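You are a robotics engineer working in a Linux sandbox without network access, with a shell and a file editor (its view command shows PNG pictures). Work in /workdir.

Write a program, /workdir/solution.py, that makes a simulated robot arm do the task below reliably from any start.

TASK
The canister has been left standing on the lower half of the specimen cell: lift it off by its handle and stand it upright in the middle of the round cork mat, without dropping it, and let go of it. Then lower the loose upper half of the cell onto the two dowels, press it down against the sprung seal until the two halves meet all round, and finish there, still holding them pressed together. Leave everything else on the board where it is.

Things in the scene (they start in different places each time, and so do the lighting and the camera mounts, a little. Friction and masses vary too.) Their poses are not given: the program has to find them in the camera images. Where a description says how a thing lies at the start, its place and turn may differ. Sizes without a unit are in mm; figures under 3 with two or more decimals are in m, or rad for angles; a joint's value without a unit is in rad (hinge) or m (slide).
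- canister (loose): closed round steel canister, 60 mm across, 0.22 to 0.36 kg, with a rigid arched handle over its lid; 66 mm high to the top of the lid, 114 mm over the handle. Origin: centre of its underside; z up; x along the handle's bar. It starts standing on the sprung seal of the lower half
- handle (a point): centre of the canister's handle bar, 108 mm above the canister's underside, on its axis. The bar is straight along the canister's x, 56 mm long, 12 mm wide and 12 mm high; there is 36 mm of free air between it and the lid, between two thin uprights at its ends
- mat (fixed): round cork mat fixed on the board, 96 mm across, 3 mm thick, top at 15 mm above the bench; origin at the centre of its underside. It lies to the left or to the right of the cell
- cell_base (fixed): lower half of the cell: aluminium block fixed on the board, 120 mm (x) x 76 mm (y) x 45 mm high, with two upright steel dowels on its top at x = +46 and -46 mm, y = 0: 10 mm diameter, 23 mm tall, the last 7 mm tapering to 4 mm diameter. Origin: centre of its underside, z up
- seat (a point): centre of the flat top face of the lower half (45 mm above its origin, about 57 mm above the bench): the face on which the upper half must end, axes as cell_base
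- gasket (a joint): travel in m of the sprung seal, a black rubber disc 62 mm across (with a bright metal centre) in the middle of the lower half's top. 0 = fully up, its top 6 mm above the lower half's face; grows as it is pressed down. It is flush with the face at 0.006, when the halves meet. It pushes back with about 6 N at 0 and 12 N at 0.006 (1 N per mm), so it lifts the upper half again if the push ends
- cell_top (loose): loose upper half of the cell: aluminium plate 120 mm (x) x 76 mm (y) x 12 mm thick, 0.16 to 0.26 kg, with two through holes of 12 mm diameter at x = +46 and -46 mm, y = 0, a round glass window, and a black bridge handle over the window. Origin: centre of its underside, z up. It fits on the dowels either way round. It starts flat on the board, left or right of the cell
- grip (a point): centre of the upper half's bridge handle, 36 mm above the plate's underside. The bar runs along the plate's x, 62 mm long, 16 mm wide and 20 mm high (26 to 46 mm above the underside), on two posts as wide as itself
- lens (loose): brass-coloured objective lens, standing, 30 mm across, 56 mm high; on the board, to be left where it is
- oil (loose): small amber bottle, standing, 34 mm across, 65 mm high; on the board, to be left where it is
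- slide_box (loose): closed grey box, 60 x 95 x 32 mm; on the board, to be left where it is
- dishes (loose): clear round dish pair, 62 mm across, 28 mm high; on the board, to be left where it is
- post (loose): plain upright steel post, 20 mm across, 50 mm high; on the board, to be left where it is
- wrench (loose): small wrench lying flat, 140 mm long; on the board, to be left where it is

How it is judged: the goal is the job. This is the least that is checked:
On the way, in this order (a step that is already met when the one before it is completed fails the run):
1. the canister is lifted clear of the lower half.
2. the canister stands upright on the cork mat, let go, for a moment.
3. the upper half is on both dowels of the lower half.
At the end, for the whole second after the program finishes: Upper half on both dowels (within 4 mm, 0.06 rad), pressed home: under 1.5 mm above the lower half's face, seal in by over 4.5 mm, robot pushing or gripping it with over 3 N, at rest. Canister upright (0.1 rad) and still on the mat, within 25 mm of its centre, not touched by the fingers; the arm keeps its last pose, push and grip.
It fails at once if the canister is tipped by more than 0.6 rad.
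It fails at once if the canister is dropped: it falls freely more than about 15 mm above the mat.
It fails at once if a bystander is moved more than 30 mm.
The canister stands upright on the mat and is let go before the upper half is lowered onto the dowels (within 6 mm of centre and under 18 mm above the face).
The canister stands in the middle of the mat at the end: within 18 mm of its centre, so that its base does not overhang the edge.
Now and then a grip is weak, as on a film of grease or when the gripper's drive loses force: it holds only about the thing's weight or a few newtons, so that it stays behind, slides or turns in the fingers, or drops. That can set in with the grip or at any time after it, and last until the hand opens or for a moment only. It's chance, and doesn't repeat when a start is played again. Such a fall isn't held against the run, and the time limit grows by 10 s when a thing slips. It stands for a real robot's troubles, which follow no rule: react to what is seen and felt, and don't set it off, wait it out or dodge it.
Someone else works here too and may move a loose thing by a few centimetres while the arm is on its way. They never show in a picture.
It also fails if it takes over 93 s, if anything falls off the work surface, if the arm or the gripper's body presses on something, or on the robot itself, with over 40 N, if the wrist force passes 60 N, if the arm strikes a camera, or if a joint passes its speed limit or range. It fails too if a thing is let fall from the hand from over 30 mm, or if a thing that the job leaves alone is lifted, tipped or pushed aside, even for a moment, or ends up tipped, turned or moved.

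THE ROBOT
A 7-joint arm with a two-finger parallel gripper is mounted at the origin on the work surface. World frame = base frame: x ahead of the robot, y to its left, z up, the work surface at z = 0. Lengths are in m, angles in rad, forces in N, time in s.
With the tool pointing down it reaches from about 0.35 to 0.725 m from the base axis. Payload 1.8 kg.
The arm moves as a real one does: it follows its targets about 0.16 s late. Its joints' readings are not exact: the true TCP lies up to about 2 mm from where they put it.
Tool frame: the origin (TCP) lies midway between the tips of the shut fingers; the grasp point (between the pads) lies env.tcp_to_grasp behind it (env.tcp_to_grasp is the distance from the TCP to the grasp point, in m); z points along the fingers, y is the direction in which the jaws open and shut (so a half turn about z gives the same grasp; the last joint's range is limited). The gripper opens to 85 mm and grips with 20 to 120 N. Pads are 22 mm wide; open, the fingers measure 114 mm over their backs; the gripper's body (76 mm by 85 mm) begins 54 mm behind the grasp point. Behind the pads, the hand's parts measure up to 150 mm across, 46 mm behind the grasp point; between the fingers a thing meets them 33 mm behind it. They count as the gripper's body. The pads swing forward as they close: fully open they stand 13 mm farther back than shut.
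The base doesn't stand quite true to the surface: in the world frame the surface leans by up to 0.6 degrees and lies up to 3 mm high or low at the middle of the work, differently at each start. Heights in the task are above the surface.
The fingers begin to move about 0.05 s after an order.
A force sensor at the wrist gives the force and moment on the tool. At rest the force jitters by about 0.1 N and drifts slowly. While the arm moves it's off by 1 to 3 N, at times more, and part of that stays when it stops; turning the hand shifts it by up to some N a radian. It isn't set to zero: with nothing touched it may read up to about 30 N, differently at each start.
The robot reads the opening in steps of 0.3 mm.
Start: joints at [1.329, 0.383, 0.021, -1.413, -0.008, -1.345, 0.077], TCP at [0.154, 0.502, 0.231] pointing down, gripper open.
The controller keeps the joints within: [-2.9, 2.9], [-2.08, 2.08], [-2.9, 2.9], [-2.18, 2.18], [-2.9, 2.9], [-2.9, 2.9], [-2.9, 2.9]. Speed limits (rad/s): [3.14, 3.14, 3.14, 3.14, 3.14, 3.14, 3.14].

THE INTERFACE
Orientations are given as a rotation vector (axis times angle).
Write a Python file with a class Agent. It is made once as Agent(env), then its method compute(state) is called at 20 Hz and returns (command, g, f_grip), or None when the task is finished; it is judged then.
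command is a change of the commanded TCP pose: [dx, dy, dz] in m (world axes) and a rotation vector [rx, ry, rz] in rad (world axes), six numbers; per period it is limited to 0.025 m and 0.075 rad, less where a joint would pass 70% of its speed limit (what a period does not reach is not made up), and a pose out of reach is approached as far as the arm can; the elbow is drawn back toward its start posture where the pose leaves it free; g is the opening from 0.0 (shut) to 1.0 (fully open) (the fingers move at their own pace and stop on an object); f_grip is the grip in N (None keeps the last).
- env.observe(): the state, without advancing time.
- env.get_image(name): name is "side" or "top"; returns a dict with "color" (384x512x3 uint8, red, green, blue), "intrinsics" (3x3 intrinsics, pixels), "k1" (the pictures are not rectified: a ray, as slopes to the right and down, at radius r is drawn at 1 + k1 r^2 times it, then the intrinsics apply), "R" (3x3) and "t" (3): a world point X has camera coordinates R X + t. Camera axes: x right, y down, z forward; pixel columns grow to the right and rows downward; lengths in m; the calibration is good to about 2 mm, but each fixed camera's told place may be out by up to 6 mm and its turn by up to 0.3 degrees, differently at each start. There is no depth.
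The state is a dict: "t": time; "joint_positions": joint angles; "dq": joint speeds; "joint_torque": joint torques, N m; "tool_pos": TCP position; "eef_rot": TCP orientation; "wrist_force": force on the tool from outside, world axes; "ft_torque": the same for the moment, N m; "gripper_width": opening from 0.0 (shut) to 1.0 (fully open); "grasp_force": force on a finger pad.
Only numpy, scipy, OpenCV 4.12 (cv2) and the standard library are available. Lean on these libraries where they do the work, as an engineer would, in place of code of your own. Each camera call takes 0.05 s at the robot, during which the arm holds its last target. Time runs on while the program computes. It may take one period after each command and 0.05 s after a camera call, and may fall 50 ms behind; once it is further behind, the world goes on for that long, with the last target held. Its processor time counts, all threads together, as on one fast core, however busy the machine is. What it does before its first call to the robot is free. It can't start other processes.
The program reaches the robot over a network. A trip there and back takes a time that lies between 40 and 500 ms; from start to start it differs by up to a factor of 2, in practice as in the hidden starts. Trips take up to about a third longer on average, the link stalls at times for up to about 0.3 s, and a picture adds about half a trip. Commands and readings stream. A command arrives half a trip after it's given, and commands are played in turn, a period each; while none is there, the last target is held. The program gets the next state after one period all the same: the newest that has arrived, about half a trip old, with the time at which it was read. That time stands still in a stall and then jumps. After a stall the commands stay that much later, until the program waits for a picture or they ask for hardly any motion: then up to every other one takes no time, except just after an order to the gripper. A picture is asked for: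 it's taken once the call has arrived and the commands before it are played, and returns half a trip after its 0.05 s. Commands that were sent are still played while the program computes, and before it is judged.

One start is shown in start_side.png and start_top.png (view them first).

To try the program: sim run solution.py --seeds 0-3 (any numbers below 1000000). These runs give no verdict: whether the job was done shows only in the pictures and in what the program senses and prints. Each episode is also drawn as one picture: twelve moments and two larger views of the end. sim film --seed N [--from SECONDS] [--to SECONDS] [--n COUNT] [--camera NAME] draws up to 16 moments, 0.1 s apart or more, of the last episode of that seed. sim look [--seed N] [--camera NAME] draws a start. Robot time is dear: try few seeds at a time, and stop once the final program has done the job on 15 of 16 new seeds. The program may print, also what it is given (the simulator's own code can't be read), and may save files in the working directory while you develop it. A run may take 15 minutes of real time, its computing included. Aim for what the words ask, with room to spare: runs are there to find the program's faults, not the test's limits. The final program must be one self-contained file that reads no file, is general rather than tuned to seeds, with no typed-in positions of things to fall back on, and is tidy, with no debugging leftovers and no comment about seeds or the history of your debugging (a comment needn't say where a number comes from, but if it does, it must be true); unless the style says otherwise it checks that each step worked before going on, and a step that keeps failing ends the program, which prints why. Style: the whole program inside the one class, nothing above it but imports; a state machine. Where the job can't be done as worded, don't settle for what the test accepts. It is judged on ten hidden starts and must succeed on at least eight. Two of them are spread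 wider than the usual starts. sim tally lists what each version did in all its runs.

View /workdir/start_side.png

View /workdir/start_top.png

```bash
cd /workdir; ls -la; sim --help; sim run --help; sim look --help; nproc; python3 -c "import cv2,scipy,numpy;print(cv2.__version__,scipy.__version__,numpy.__version__)"
```

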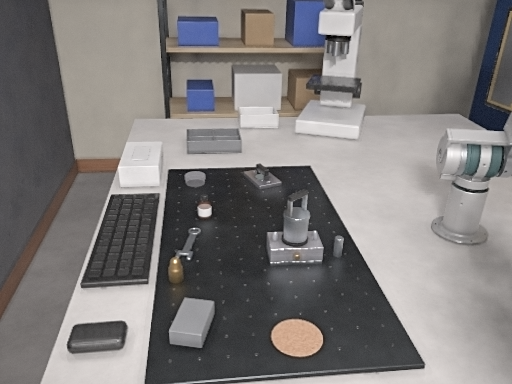

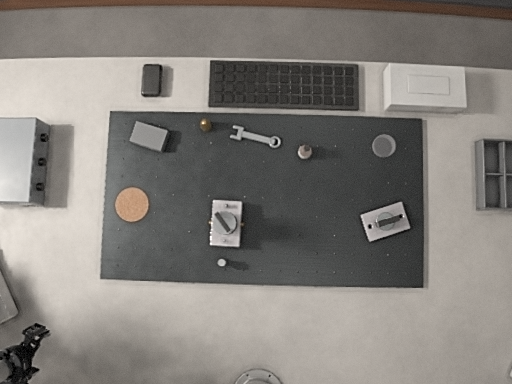

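```text
total 512
drwxr-xr-x  3 agent agent   4096 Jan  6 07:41 .
drwxr-xr-x 23 root  root    4096 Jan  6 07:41 ..
drwxr-xr-x  2 agent agent   4096 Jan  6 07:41 pics
-rw-r--r--  1 agent agent 252699 Jan  1  1970 start_side.png
-rw-r--r--  1 agent agent 255183 Jan  1  1970 start_top.png
usage: sim [-h] {run,look,film,tally} ...

positional arguments:
  {run,look,film,tally}

options:
  -h, --help            show this help message and exit
usage: sim run [-h] [--seeds SEEDS] [--film] program

positional arguments:
  program

options:
  -h, --help     show this help message and exit
  --seeds SEEDS
  --film
usage: sim look [-h] [--seed SEED] [--camera CAMERA]

options:
  -h, --help       show this help message and exit
  --seed SEED
  --camera CAMERA
4
4.12.0 1.16.1 2.3.5
```

```bash
cd /workdir; mkdir -p data; cat > grab.py <<'E'
import numpy as np, pickle, time, os
class Agent:
    def __init__(s, env):
        s.env=env; s.n=0
        print([a for a in dir(env) if not a.startswith('_')], env.tcp_to_grasp)
    def compute(s, st):
        d={'st':st}
        for c in ('top','side'):
            d[c]=[s.env.get_image(c) for _ in range(2)]
        print(st, s.env.observe()['t'])
        for c in ('top','side'):
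            print({k:v for k,v in d[c][0].items() if k!='color'})
        pickle.dump(d,open('data/g%d.pkl'%len(os.listdir('data')),'wb'))
        return None
E
sim run grab.py --seeds 0-1; ls pics data; sim film --help; sim look --seed 2; sim tally
```

```text
seed 0: ran (2.69 s)
  peaks (forces smoothed over 0.04 s; joint_speed as a share of its limit): {'wrist_N': 0.03, 'joint_speed': 0.0}
  printed:
    ['IKError', 'get_image', 'observe', 'tcp_to_grasp'] 0.0187
    {'t': 0.0, 'joint_positions': array([ 1.33128866,  0.38332493,  0.02577295, -1.41368145,  0.0040352 ,
           -1.34594354,  0.07291255]), 'dq': array([-0.0013753 , -0.00080747, -0.00111524,  0.00109006, -0.00294931,
            0.00176136,  0.00010657]), 'joint_torque': array([ -0.38438824, -22.47251889,  -0.87012312,  10.66131928,
            -0.38073831,  -0.10009489,   0.0680484 ]), 'tool_pos': array([0.14672358, 0.50359015, 0.23060459]), 'eef_rot': array([-2.51061679, -1.87268171,  0.01539162]), 'wrist_force': array([ 2.42821377,  4.63359867, -7.7591451 ]), 'ft_torque': array([ 0.11374317, -0.15061147, -0.05680586]), 'grasp_force': 0.0, 'gripper_width': 1.001030444964871} 1.275
    {'intrinsics': array([[455.16292769,   0.        , 255.81199741],
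           [  0.        , 455.16292769, 190.81455752],
           [  0.        ,   0.        ,   1.        ]]), 'k1': -0.13177264235341732, 'R': array([[-0.00733104, -0.99996658, -0.00361949],
           [-0.99181044,  0.00773269, -0.12748431],
           [ 0.12750804,  0.00265526, -0.99183398]]), 't': array([0.00512289, 0.56279782, 1.19978994])}
    {'intrinsics': array([[476.54514159,   0.        , 258.1719403 ],
           [  0.        , 476.54514159, 198.62239704],
           [  0.        ,   0.        ,   1.        ]]), 'k1': 0.05439381804888221, 'R': array([[-0.99187124,  0.12571461,  0.01967949],
           [ 0.0361262 ,  0.42650676, -0.90376262],
           [-0.1220096 , -0.89570521, -0.42758138]]), 't': array([0.54596414, 0.09441213, 1.26955284])}
seed 1: ran (2.69 s)
  peaks (forces smoothed over 0.04 s; joint_speed as a share of its limit): {'wrist_N': 0.42, 'joint_speed': 0.03}
  printed:
    ['IKError', 'get_image', 'observe', 'tcp_to_grasp'] 0.0187
    {'t': 0.0, 'joint_positions': array([ 1.32906670e+00,  3.88953496e-01,  2.60685965e-02, -1.41734098e+00,
           -9.25441148e-04, -1.34374238e+00,  7.99216068e-02]), 'dq': array([-0.00982468, -0.00262071,  0.00020531,  0.00297702, -0.02118959,
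            0.00062616,  0.00058848]), 'joint_torque': array([ -0.48303969, -17.33944924,  -0.84795525,   7.46385045,
            -0.36137111,  -0.08886109,   0.06691823]), 'tool_pos': array([0.14902457, 0.50238409, 0.22651839]), 'eef_rot': array([-2.52448045, -1.86762144,  0.01911965]), 'wrist_force': array([ 0.68078419, -4.44117867, -2.00144356]), 'ft_torque': array([-0.04660935,  0.0045269 , -0.04739871]), 'grasp_force': 0.0, 'gripper_width': 1.001030444964871} 1.3
    {'intrinsics': array([[455.16292769,   0.        , 255.81199741],
           [  0.        , 455.16292769, 190.81455752],
           [  0.        ,   0.        ,   1.        ]]), 'k1': -0.13177264235341732, 'R': array([[-2.00370336e-02, -9.99795422e-01, -2.76256034e-03],
           [-9.91505514e-01,  2.02259074e-02, -1.28482405e-01],
           [ 1.28511996e-01,  1.64687548e-04, -9.91707941e-01]]), 't': array([0.02739652, 0.55905005, 1.21950798])}
    {'intrinsics': array([[476.54514159,   0.        , 258.1719403 ],
           [  0.        , 476.54514159, 198.62239704],
           [  0.        ,   0.        ,   1.        ]]), 'k1': 0.05439381804888221, 'R': array([[-0.9888978 ,  0.14810147, -0.01212872],
           [ 0.07441719,  0.4229368 , -0.90309831],
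           [-0.1286205 , -0.89397451, -0.42926256]]), 't': array([0.54246045, 0.06689085, 1.29194182])}
2 run
data:
g0.pkl
g1.pkl

pics:
usage: sim film [-h] [--seed SEED] [--from START] [--to STOP] [--n N]
                [--camera CAMERA]

options:
  -h, --help       show this help message and exit
  --seed SEED
  --from START
  --to STOP
  --n N
  --camera CAMERA
picture: /workdir/pics/look_1.png
version 1, grab.py: 2 runs, on seeds 0-1; peak wrist force 0 N, highest fall 0 mm, largest shift of a thing to be left alone 0 mm
The program as it stands hasn't run.
```

View /workdir/pics/look_1.png

```bash
cd /workdir; cat > v.py <<'E'
import pickle,cv2,numpy as np,sys
ims=[]
for i in (0,1):
    d=pickle.load(open(f'data/g{i}.pkl','rb'))
    t=d['top'][0]['color'][90:310,80:450]; s=d['side'][0]['color'][150:384,100:470][:220]
    ims.append(np.vstack([cv2.resize(x,None,fx=4,fy=4,interpolation=cv2.INTER_CUBIC) for x in (t,s)]))
    cv2.imwrite(f'data/v{i}.png',ims[-1][...,::-1])
    print((d['top'][0]['color'].astype(float)-d['top'][1]['color']).std())
    for c in('top','side'): print(-d[c][0]['R'].T@d[c][0]['t'])
E
python3 v.py; python3 -c "
import cv2;print(cv2.imread('/workdir/pics/look_1.png').shape)"
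```

View /workdir/data/v0.png

View /workdir/data/v1.png

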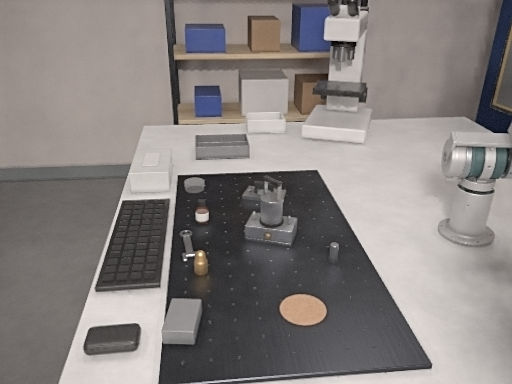

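```text
2.9989732759755703
[ 0.40524345 -0.00241497  1.26175887]
[0.69301302 1.02824201 0.61741901]
3.2782700476062967
[0.39812875 0.01588279 1.28129953]
[0.69763032 1.04633326 0.62157061]
(384, 512, 3)
```

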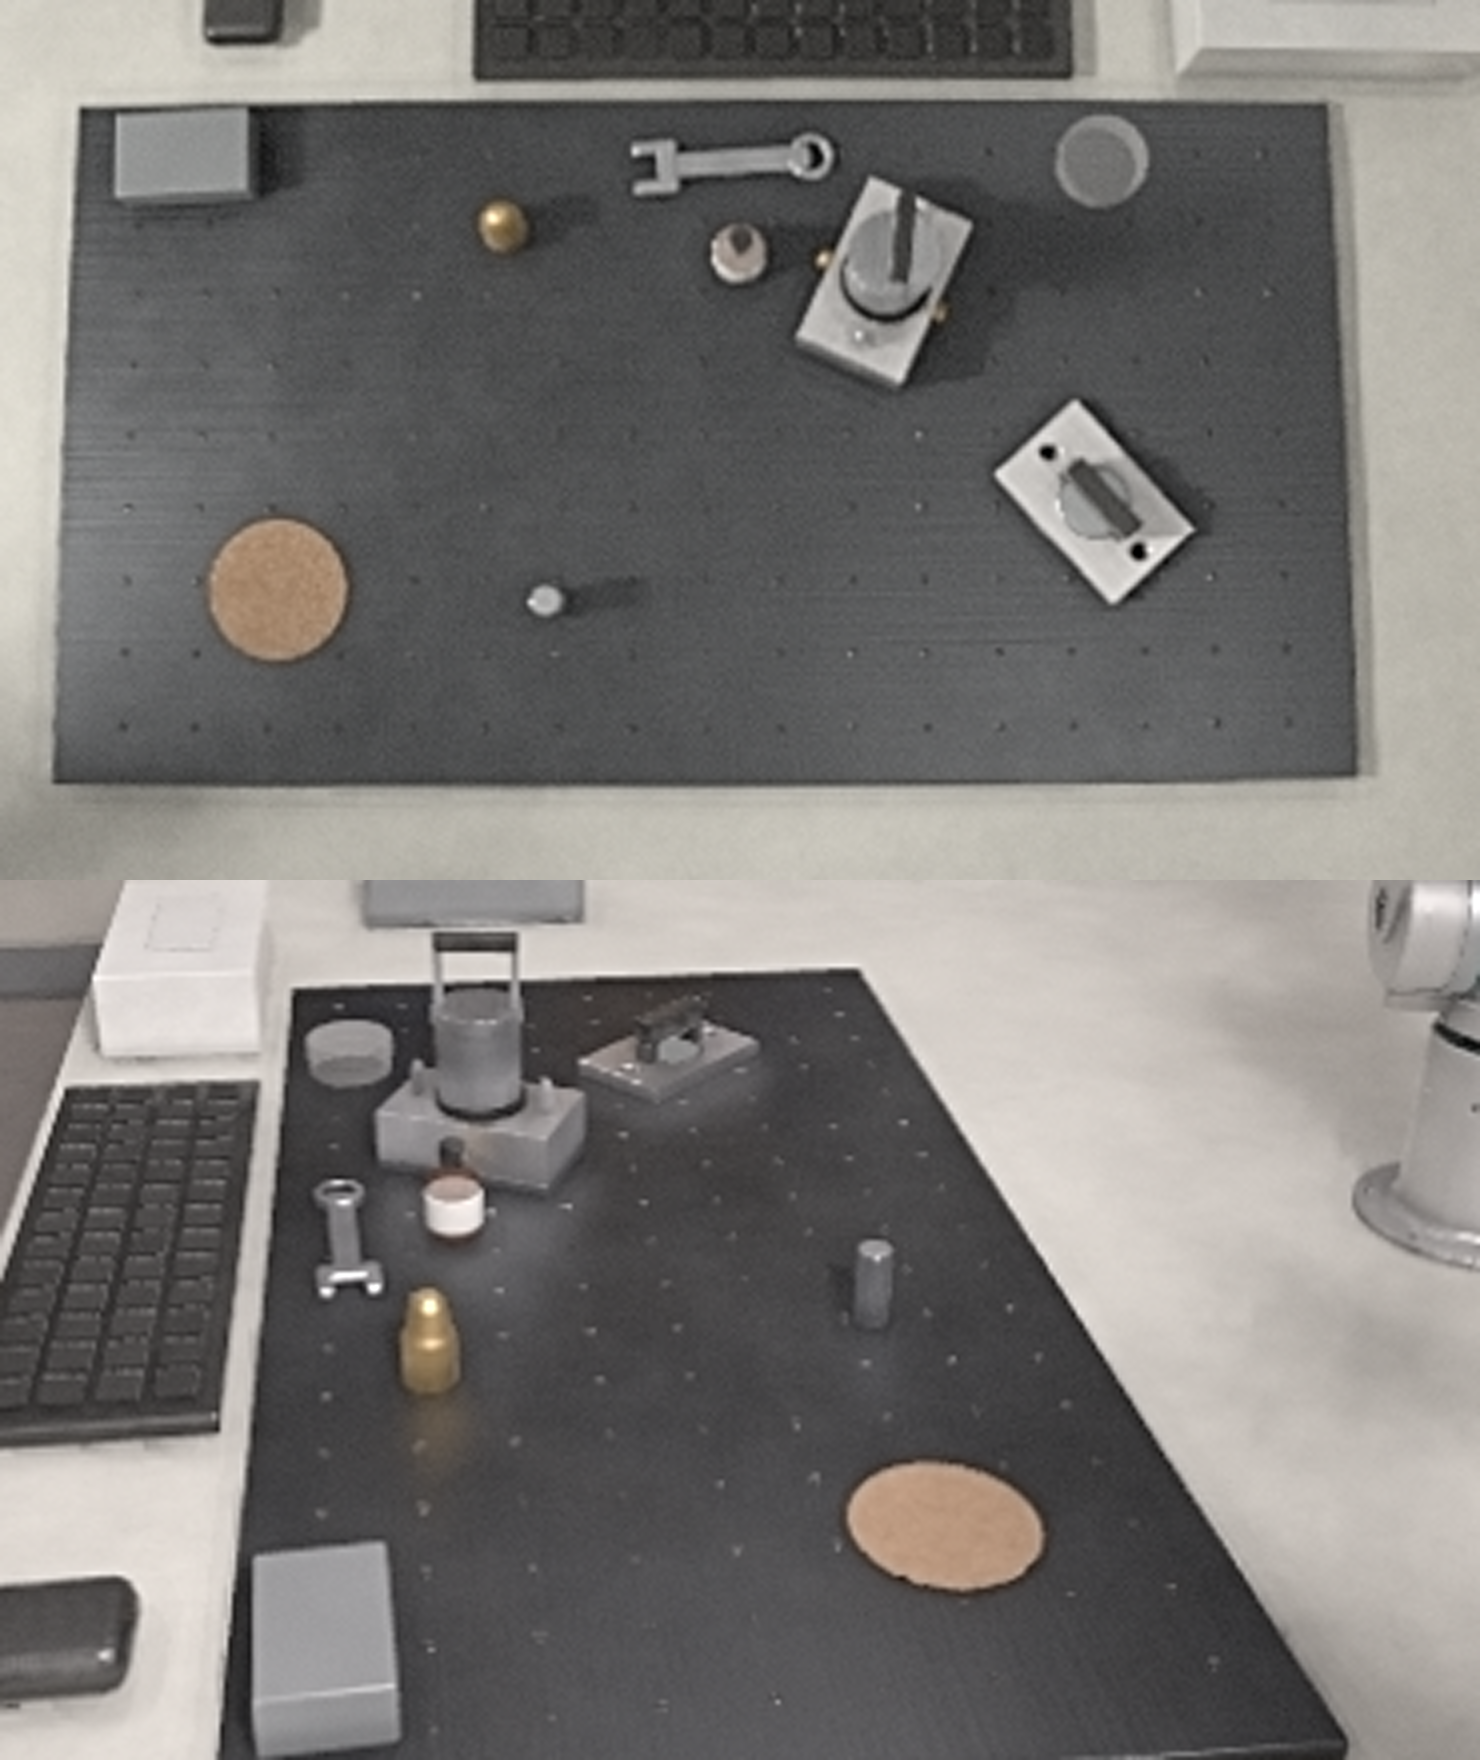

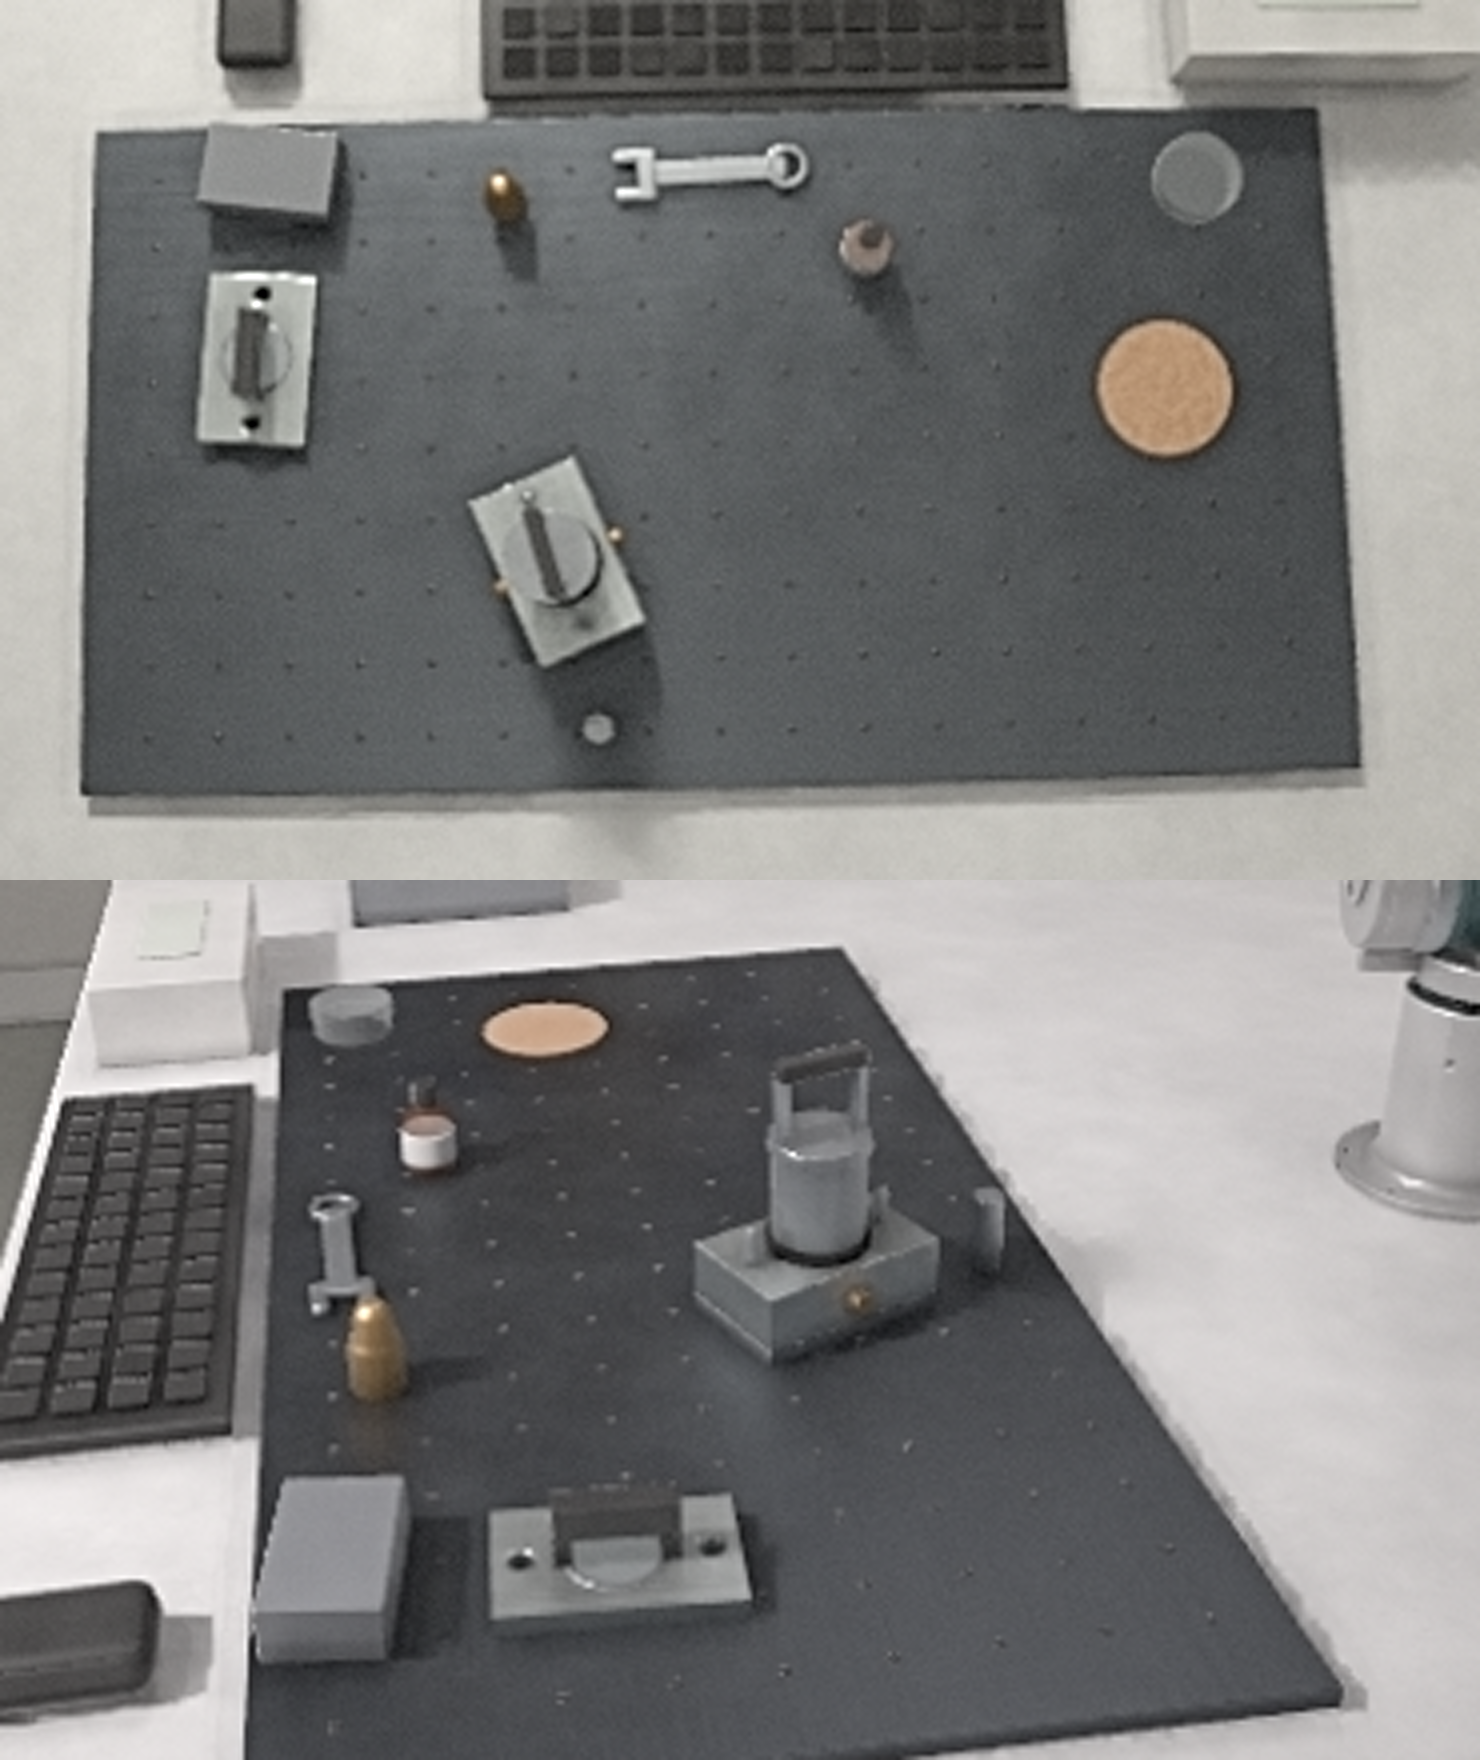

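```bash
cd /workdir; mkdir -p looks; for s in 2 3 4 5 6 7 8 9 10 11 12 13 14 15 16 17; do p=$(sim look --seed $s --camera top | awk '{print $2}'); cp $p looks/top$s.png; done; python3 -c "
import cv2,numpy as np
I=[cv2.resize(cv2.imread(f'looks/top{s}.png')[85:315,70:450],None,fx=1.3,fy=1.3) for s in range(2,18)]
cv2.imwrite('data/m.png',np.vstack([np.hstack(I[i:i+4]) for i in range(0,16,4)]))"; sim tally
```

View /workdir/data/m.png

```text
version 1, grab.py: 2 runs, on seeds 0-1; peak wrist force 0 N, highest fall 0 mm, largest shift of a thing to be left alone 0 mm
The program as it stands hasn't run.
```

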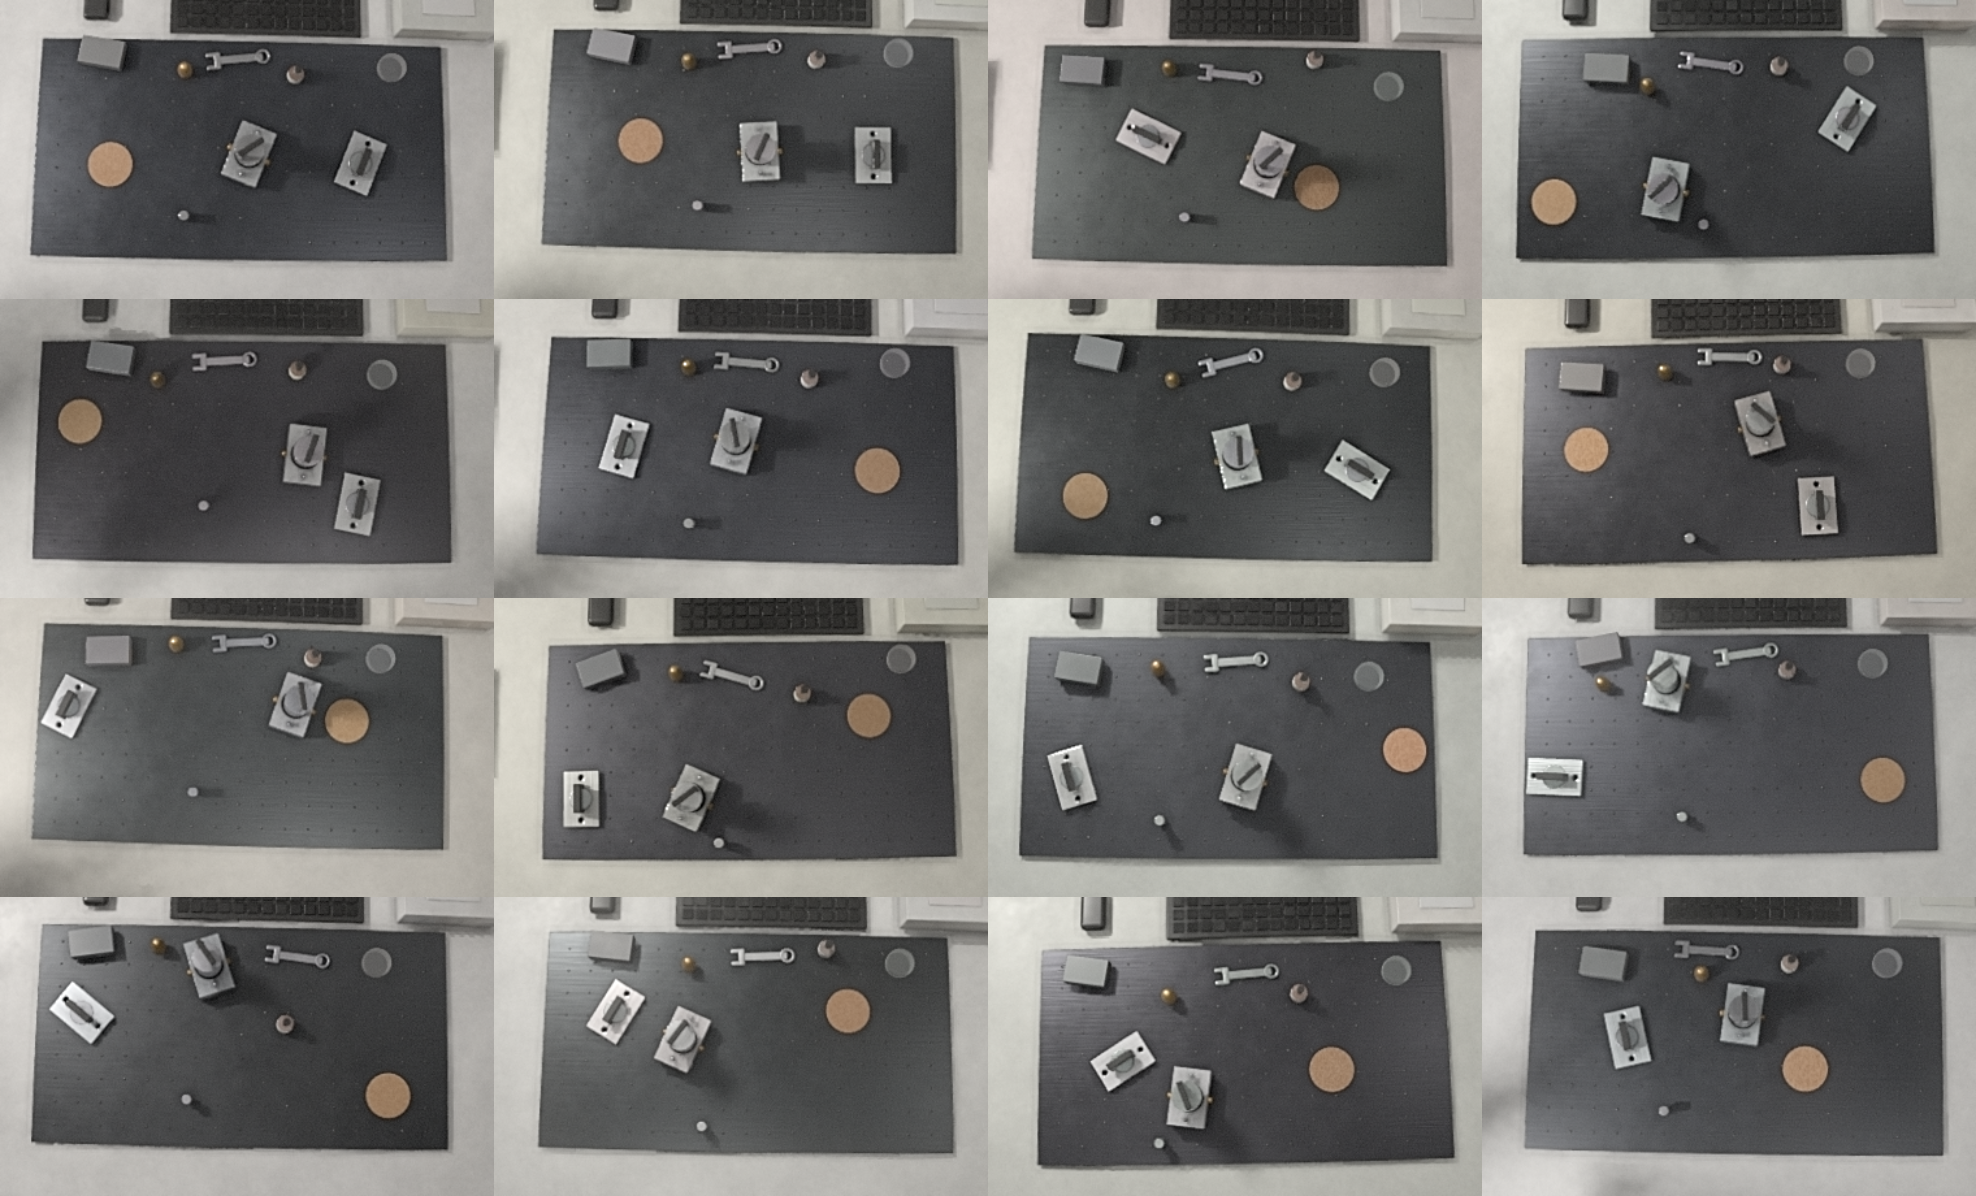

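```bash
cd /workdir; cat > per.py <<'E'
import cv2, numpy as np
from scipy.optimize import least_squares
from scipy.ndimage import map_coordinates
from scipy.spatial.transform import Rotation
class P:
    BOARD=0.012
    @staticmethod
    def project(cam, X):
        c = X @ cam["R"].T + cam["t"]
        s = c[..., :2] / c[..., 2:]
        s = s * (1 + cam["k1"] * (s * s).sum(-1, keepdims=True))
        K = cam["intrinsics"]
        return s @ K[:2, :2].T + K[:2, 2]
    def ortho(self, cam, img, z, lo, hi, step):
        x, y = np.meshgrid(np.arange(lo[0], hi[0], step), np.arange(lo[1], hi[1], step), indexing="ij")
        uv = self.project(cam, np.stack([x, y, np.full_like(x, z)], -1)).astype(np.float32)
        return cv2.remap(img, uv, None, cv2.INTER_LINEAR, borderMode=cv2.BORDER_REPLICATE)
    def search(self, cam, img, z, pattern, half, yaws, lo=(0.26,-0.55), hi=(0.88,0.55), step=0.003, avoid=None):
        view = self.ortho(cam, img, z, lo, hi, step)
        n = int(half / step)
        gx, gy = np.mgrid[-n:n+1, -n:n+1] * step
        best = (-np.inf, None)
        for yaw in yaws:
            c, s = np.cos(yaw), np.sin(yaw)
            k = pattern(c*gx+s*gy, c*gy-s*gx)
            score = None
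            for plus, minus in k:
                r = cv2.filter2D(view, -1, (plus/plus.sum()-minus/minus.sum()).astype(np.float32), borderType=cv2.BORDER_REPLICATE)
                score = r if score is None else np.minimum(score, r)
            if avoid is not None:
                cv2.circle(score, tuple(int(v) for v in ((avoid[:2]-lo)/step)[::-1]), int(0.06/step), -1e3, -1)
            i = np.unravel_index(score.argmax(), score.shape)
            if score[i] > best[0]:
                best = (score[i], np.array([lo[0]+i[0]*step, lo[1]+i[1]*step, yaw]))
        return best
    @staticmethod
    def outline(x, y):
        d = np.maximum(abs(x)-0.060, abs(y)-0.038)
        return (d<-0.002)&(d>-0.009), (d>0.002)&(d<0.009)
    def base_pat(self,x,y):
        i,o=self.outline(x,y)
        return [(i&q,o&q) for q in (x>0.03,x<-0.03)]
    def plate_pat(self,x,y):
        i,o=self.outline(x,y)
        r=np.hypot(abs(x)-0.046,y)
        return [(i,o),((r>0.008)&(r<0.013)&(abs(x)>0.04),r<0.004)]
    def mat_pat(self,x,y):
        r=np.hypot(x,y)
        return [((r<0.047)&(r>0.035),(r>0.049)&(r<0.06))]
    def bar_pat(self,x,y):
        bar=(abs(x)<0.026)&(abs(y)<0.005)
        return [((abs(x)<0.016)&(s*y>0.007)&(s*y<0.013),bar) for s in (1,-1)]
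E
cat > t1.py <<'E'
import pickle,time
from per import *
p=P(); cam=pickle.load(open('data/g0.pkl','rb'))['top'][0]
for s in range(2,18):
    im=cv2.imread(f'looks/top{s}.png')[...,::-1].astype(np.float32); g=im.mean(2)
    t=time.process_time()
    Y=np.radians(np.arange(-90,90,6))
    pl=p.search(cam,g,0.024,p.plate_pat,0.085,Y)
    b=p.search(cam,g,0.057,p.base_pat,0.085,Y,avoid=pl[1])
    m=p.search(cam,im[...,0]-im[...,2],0.015,p.mat_pat,0.06,[0])
    h=p.search(cam,g,0.175,p.bar_pat,0.03,Y,b[1][:2]-0.02,b[1][:2]+0.02,0.001)
    print(s,*[f'{a:.0f} {np.round(x,3)}' for a,x in (pl,b,m,h)],time.process_time()-t)
E
python3 t1.py
```

```text
2 98 [ 0.509 -0.247 -0.419] 95 [ 0.527 -0.013 -0.419] 46 [0.512 0.281 0.   ] 51 [ 0.53  -0.019 -1.047] 0.463603075
3 107 [ 0.527 -0.289  0.   ] 109 [ 0.533 -0.046  0.   ] 44 [0.563 0.206 0.   ] 62 [ 0.528 -0.047 -0.419] 0.4716867550000001
4 110 [0.569 0.176 1.152] 112 [ 0.506 -0.076 -0.419] 33 [ 0.458 -0.181  0.   ] 66 [ 0.507 -0.076 -0.838] 0.4819930170000002
5 104 [ 0.605 -0.262 -0.628] 106 [ 0.455  0.122 -0.209] 44 [0.431 0.365 0.   ] 52 [ 0.453  0.117 -0.838] 0.49192624799999995
6 95 [ 0.422 -0.238 -0.209] 88 [ 0.524 -0.127 -0.105] 35 [0.602 0.35  0.   ] 57 [ 0.53  -0.131 -0.314] 0.5009887389999998
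7 128 [ 0.548  0.239 -0.314] 108 [ 0.551  0.002 -0.314] 39 [ 0.491 -0.298  0.   ] 66 [ 0.531 -0.001  0.   ] 0.5038585209999997
8 126 [ 0.494 -0.265  1.047] 122 [ 0.521 -0.013  0.209] 40 [0.443 0.308 0.   ] 85 [ 0.501 -0.018  0.   ] 0.49972501800000035
9 110 [ 0.419 -0.193  0.   ] 92 [ 0.59  -0.073  0.314] 50 [0.542 0.296 0.   ] 57 [ 0.589 -0.073  0.838] 0.5025262819999998
10 114 [ 0.632  0.374 -0.419] 95 [ 0.626 -0.112 -0.314] 39 [ 0.596 -0.223  0.   ] 57 [ 0.635 -0.112  0.   ] 0.5001053689999999
11 113 [0.434 0.329 0.   ] 96 [ 0.434  0.092 -0.419] 37 [ 0.608 -0.283  0.   ] 74 [ 0.436  0.093 -0.942] 0.5018580300000002
12 122 [0.479 0.335 0.314] 114 [ 0.476 -0.031 -0.314] 48 [ 0.533 -0.373  0.   ] 76 [ 0.474 -0.034 -0.838] 0.5067384919999993
13 117 [ 0.482  0.359 -1.571] 99 [ 0.677  0.119 -0.209] 39 [ 0.47  -0.337  0.   ] 87 [ 0.669  0.124 -0.838] 0.5026518799999993
14 126 [0.617 0.344 0.838] 77 [0.71  0.068 0.314] 41 [ 0.434 -0.307  0.   ] 73 [0.715 0.074 0.628] 0.511223212
15 125 [ 0.617  0.257 -0.524] 107 [ 0.554  0.11  -0.419] 39 [ 0.617 -0.238  0.   ] 90 [ 0.55   0.109 -0.628] 0.5082160680000003
16 132 [ 0.512  0.227 -1.047] 120 [ 0.434  0.086 -0.105] 40 [ 0.491 -0.214  0.   ] 50 [0.454 0.089 0.209] 0.5004660080000001
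17 114 [0.56  0.206 0.209] 91 [ 0.602 -0.04  -0.105] 42 [ 0.491 -0.169  0.   ] 66 [ 0.622 -0.039  0.   ] 0.50533742
```

```bash
cd /workdir; cat > exp_body.py <<'E'

import pickle, os
class Agent(P):
    def __init__(s, env):
        s.env=env; s.gen=s.run(); s.g=1.0; s.f=60; s.log=[]; s.pics=[]; s.tag=''
    def compute(s, st):
        s.st=st
        try: d=next(s.gen)
        except StopIteration:
            pickle.dump((s.log,s.pics),open('data/e%d.pkl'%len([f for f in os.listdir('data') if f[0]=='e']),'wb')); return None
        s.log.append((s.tag,st,s.p.copy(),s.g))
        return d,s.g,s.f
    def R(s,yaw): return Rotation.from_euler('z',yaw)*Rotation.from_euler('x',np.pi)
    def step(s,p,r):
        d=np.r_[p-s.p,(r*s.r.inv()).as_rotvec()]; s.p=np.array(p); s.r=r; return d
    def move(s,p,yaw=None,v=0.3,w=1.0):
        p=np.array(p); p0,r0=s.p,s.r; r=r0 if yaw is None else s.R(yaw)
        rv=(r*r0.inv()).as_rotvec()
        n=int(max(np.linalg.norm(p-p0)/v,np.linalg.norm(rv)/1.0,0.2)*1.57/0.05)+1
        for i in range(1,n+1):
            a=(1-np.cos(np.pi*i/n))/2
            yield s.step(p0+a*(p-p0),Rotation.from_rotvec(a*rv)*r0)
        yield from s.wait(w)
    def wait(s,t):
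        for i in range(int(t/0.05)): yield np.zeros(6)
    def snap(s,n):
        d={c:s.env.get_image(c) for c in('top','side')}; d['st']=s.env.observe(); d['n']=n; s.pics.append(d); return d
    def touch(s,zmin,F,v=0.006):
        f0=s.st['wrist_force'][2]
        while s.p[2]>zmin and s.st['wrist_force'][2]-f0<F: yield s.step(s.p-[0,0,v*0.05],s.r)
        yield from s.wait(1)
    def run(s):
        s.p=s.st['tool_pos'].copy(); s.r=Rotation.from_rotvec(s.st['eef_rot']); home=s.p.copy()
        cam=s.snap('start')['top']; im=cam['color'].astype(np.float32); g=im.mean(2); p=s
        Y=np.radians(np.arange(-90,90,6))
        pl=p.search(cam,g,0.024,p.plate_pat,0.085,Y)[1]
        b=p.search(cam,g,0.057,p.base_pat,0.085,Y,avoid=pl)[1]
        m=p.search(cam,im[...,0]-im[...,2],0.015,p.mat_pat,0.06,[0])[1]
        h=p.search(cam,g,0.175,p.bar_pat,0.03,Y,b[:2]-0.008,b[:2]+0.008,0.001)[1]
        F=lambda x,z,pat:p.search(cam,g,z,pat,0.085,x[2]+np.radians(np.arange(-4,4.1,1)),x[:2]-0.09,x[:2]+0.09,0.001)[1]
        pl=F(pl,0.024,p.plate_pat); b=F(b,0.057,p.base_pat)
        print(pl,b,m,h)
        s.tag='tocan'; s.g=0.6
        yield from s.move([*h[:2],0.23],h[2]); s.snap('hover can')
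        yield from s.move([*h[:2],0.150],v=0.1)
        s.tag='close'; s.g=0; yield from s.wait(1.5); s.snap('can gripped')
        s.tag='lift'; yield from s.move([*h[:2],0.19],v=0.1); s.snap('can lifted')
        s.tag='carry'; yield from s.move([*m[:2],0.19],h[2]+np.pi/2*(1 if h[2]<np.arctan2(m[1],m[0]) else -1)); s.snap('can over mat')
        yield from s.move([*m[:2],0.115],v=0.1)
        s.tag='touchmat'; yield from s.touch(0.09,6); s.snap('can down')
        s.tag='open'; s.g=0.6; yield from s.wait(1)
        yield from s.move([*m[:2],0.2],w=0)
        s.tag='toplate'; yield from s.move([*pl[:2],0.2],pl[2]); s.snap('high plate')
        yield from s.move([*pl[:2],0.09]); s.snap('hover plate')
        yield from s.move([*pl[:2],0.032],v=0.1)
        s.tag='close2'; s.g=0; yield from s.wait(1.5); s.snap('plate gripped')
        s.tag='lift2'; yield from s.move([*pl[:2],0.13],v=0.1); s.snap('plate lifted')
        yield from s.move([*b[:2],0.13],b[2]); s.snap('plate over')
        yield from s.move([*b[:2],0.107]); s.snap('plate low')
        s.tag='insert'; yield from s.touch(0.065,17,0.005); s.snap('end')
E
cat per.py exp_body.py > exp.py; sim run exp.py --seeds 3
```

```text
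seed 3: stopped at 35.24 s: the force at the wrist passed 60 N (35.24 s, 0.6 s of it while the program computed)
  peaks (forces smoothed over 0.04 s; joint_speed as a share of its limit): {'wrist_N': 60.02, 'joint_speed': 0.56}; upsets: ['cell_top was moved 25 mm at 7.5 s']
  printed:
    [ 0.511      -0.267       0.01745329] [ 0.512      -0.021       0.06981317] [0.533 0.236 0.   ] [ 0.507      -0.024      -0.31415927]
seed 3 drawn, picture: /workdir/pics/film_3_3.png
1 run
```

View /workdir/pics/film_3_3.png

```bash
cd /workdir; ls data
```

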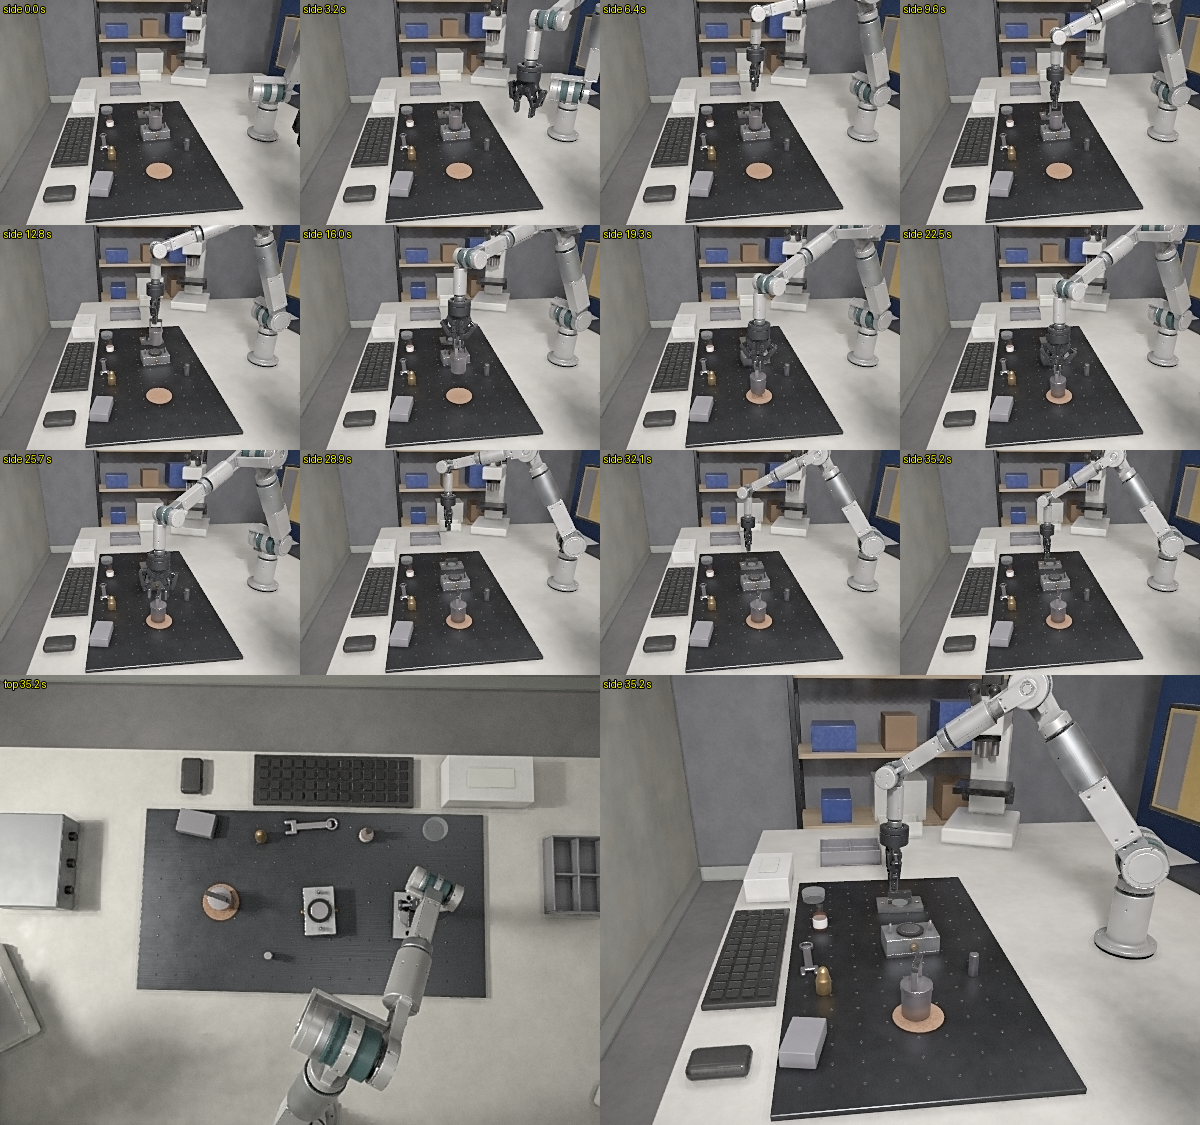

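```text
g0.pkl
g1.pkl
m.png
v0.png
v1.png
```

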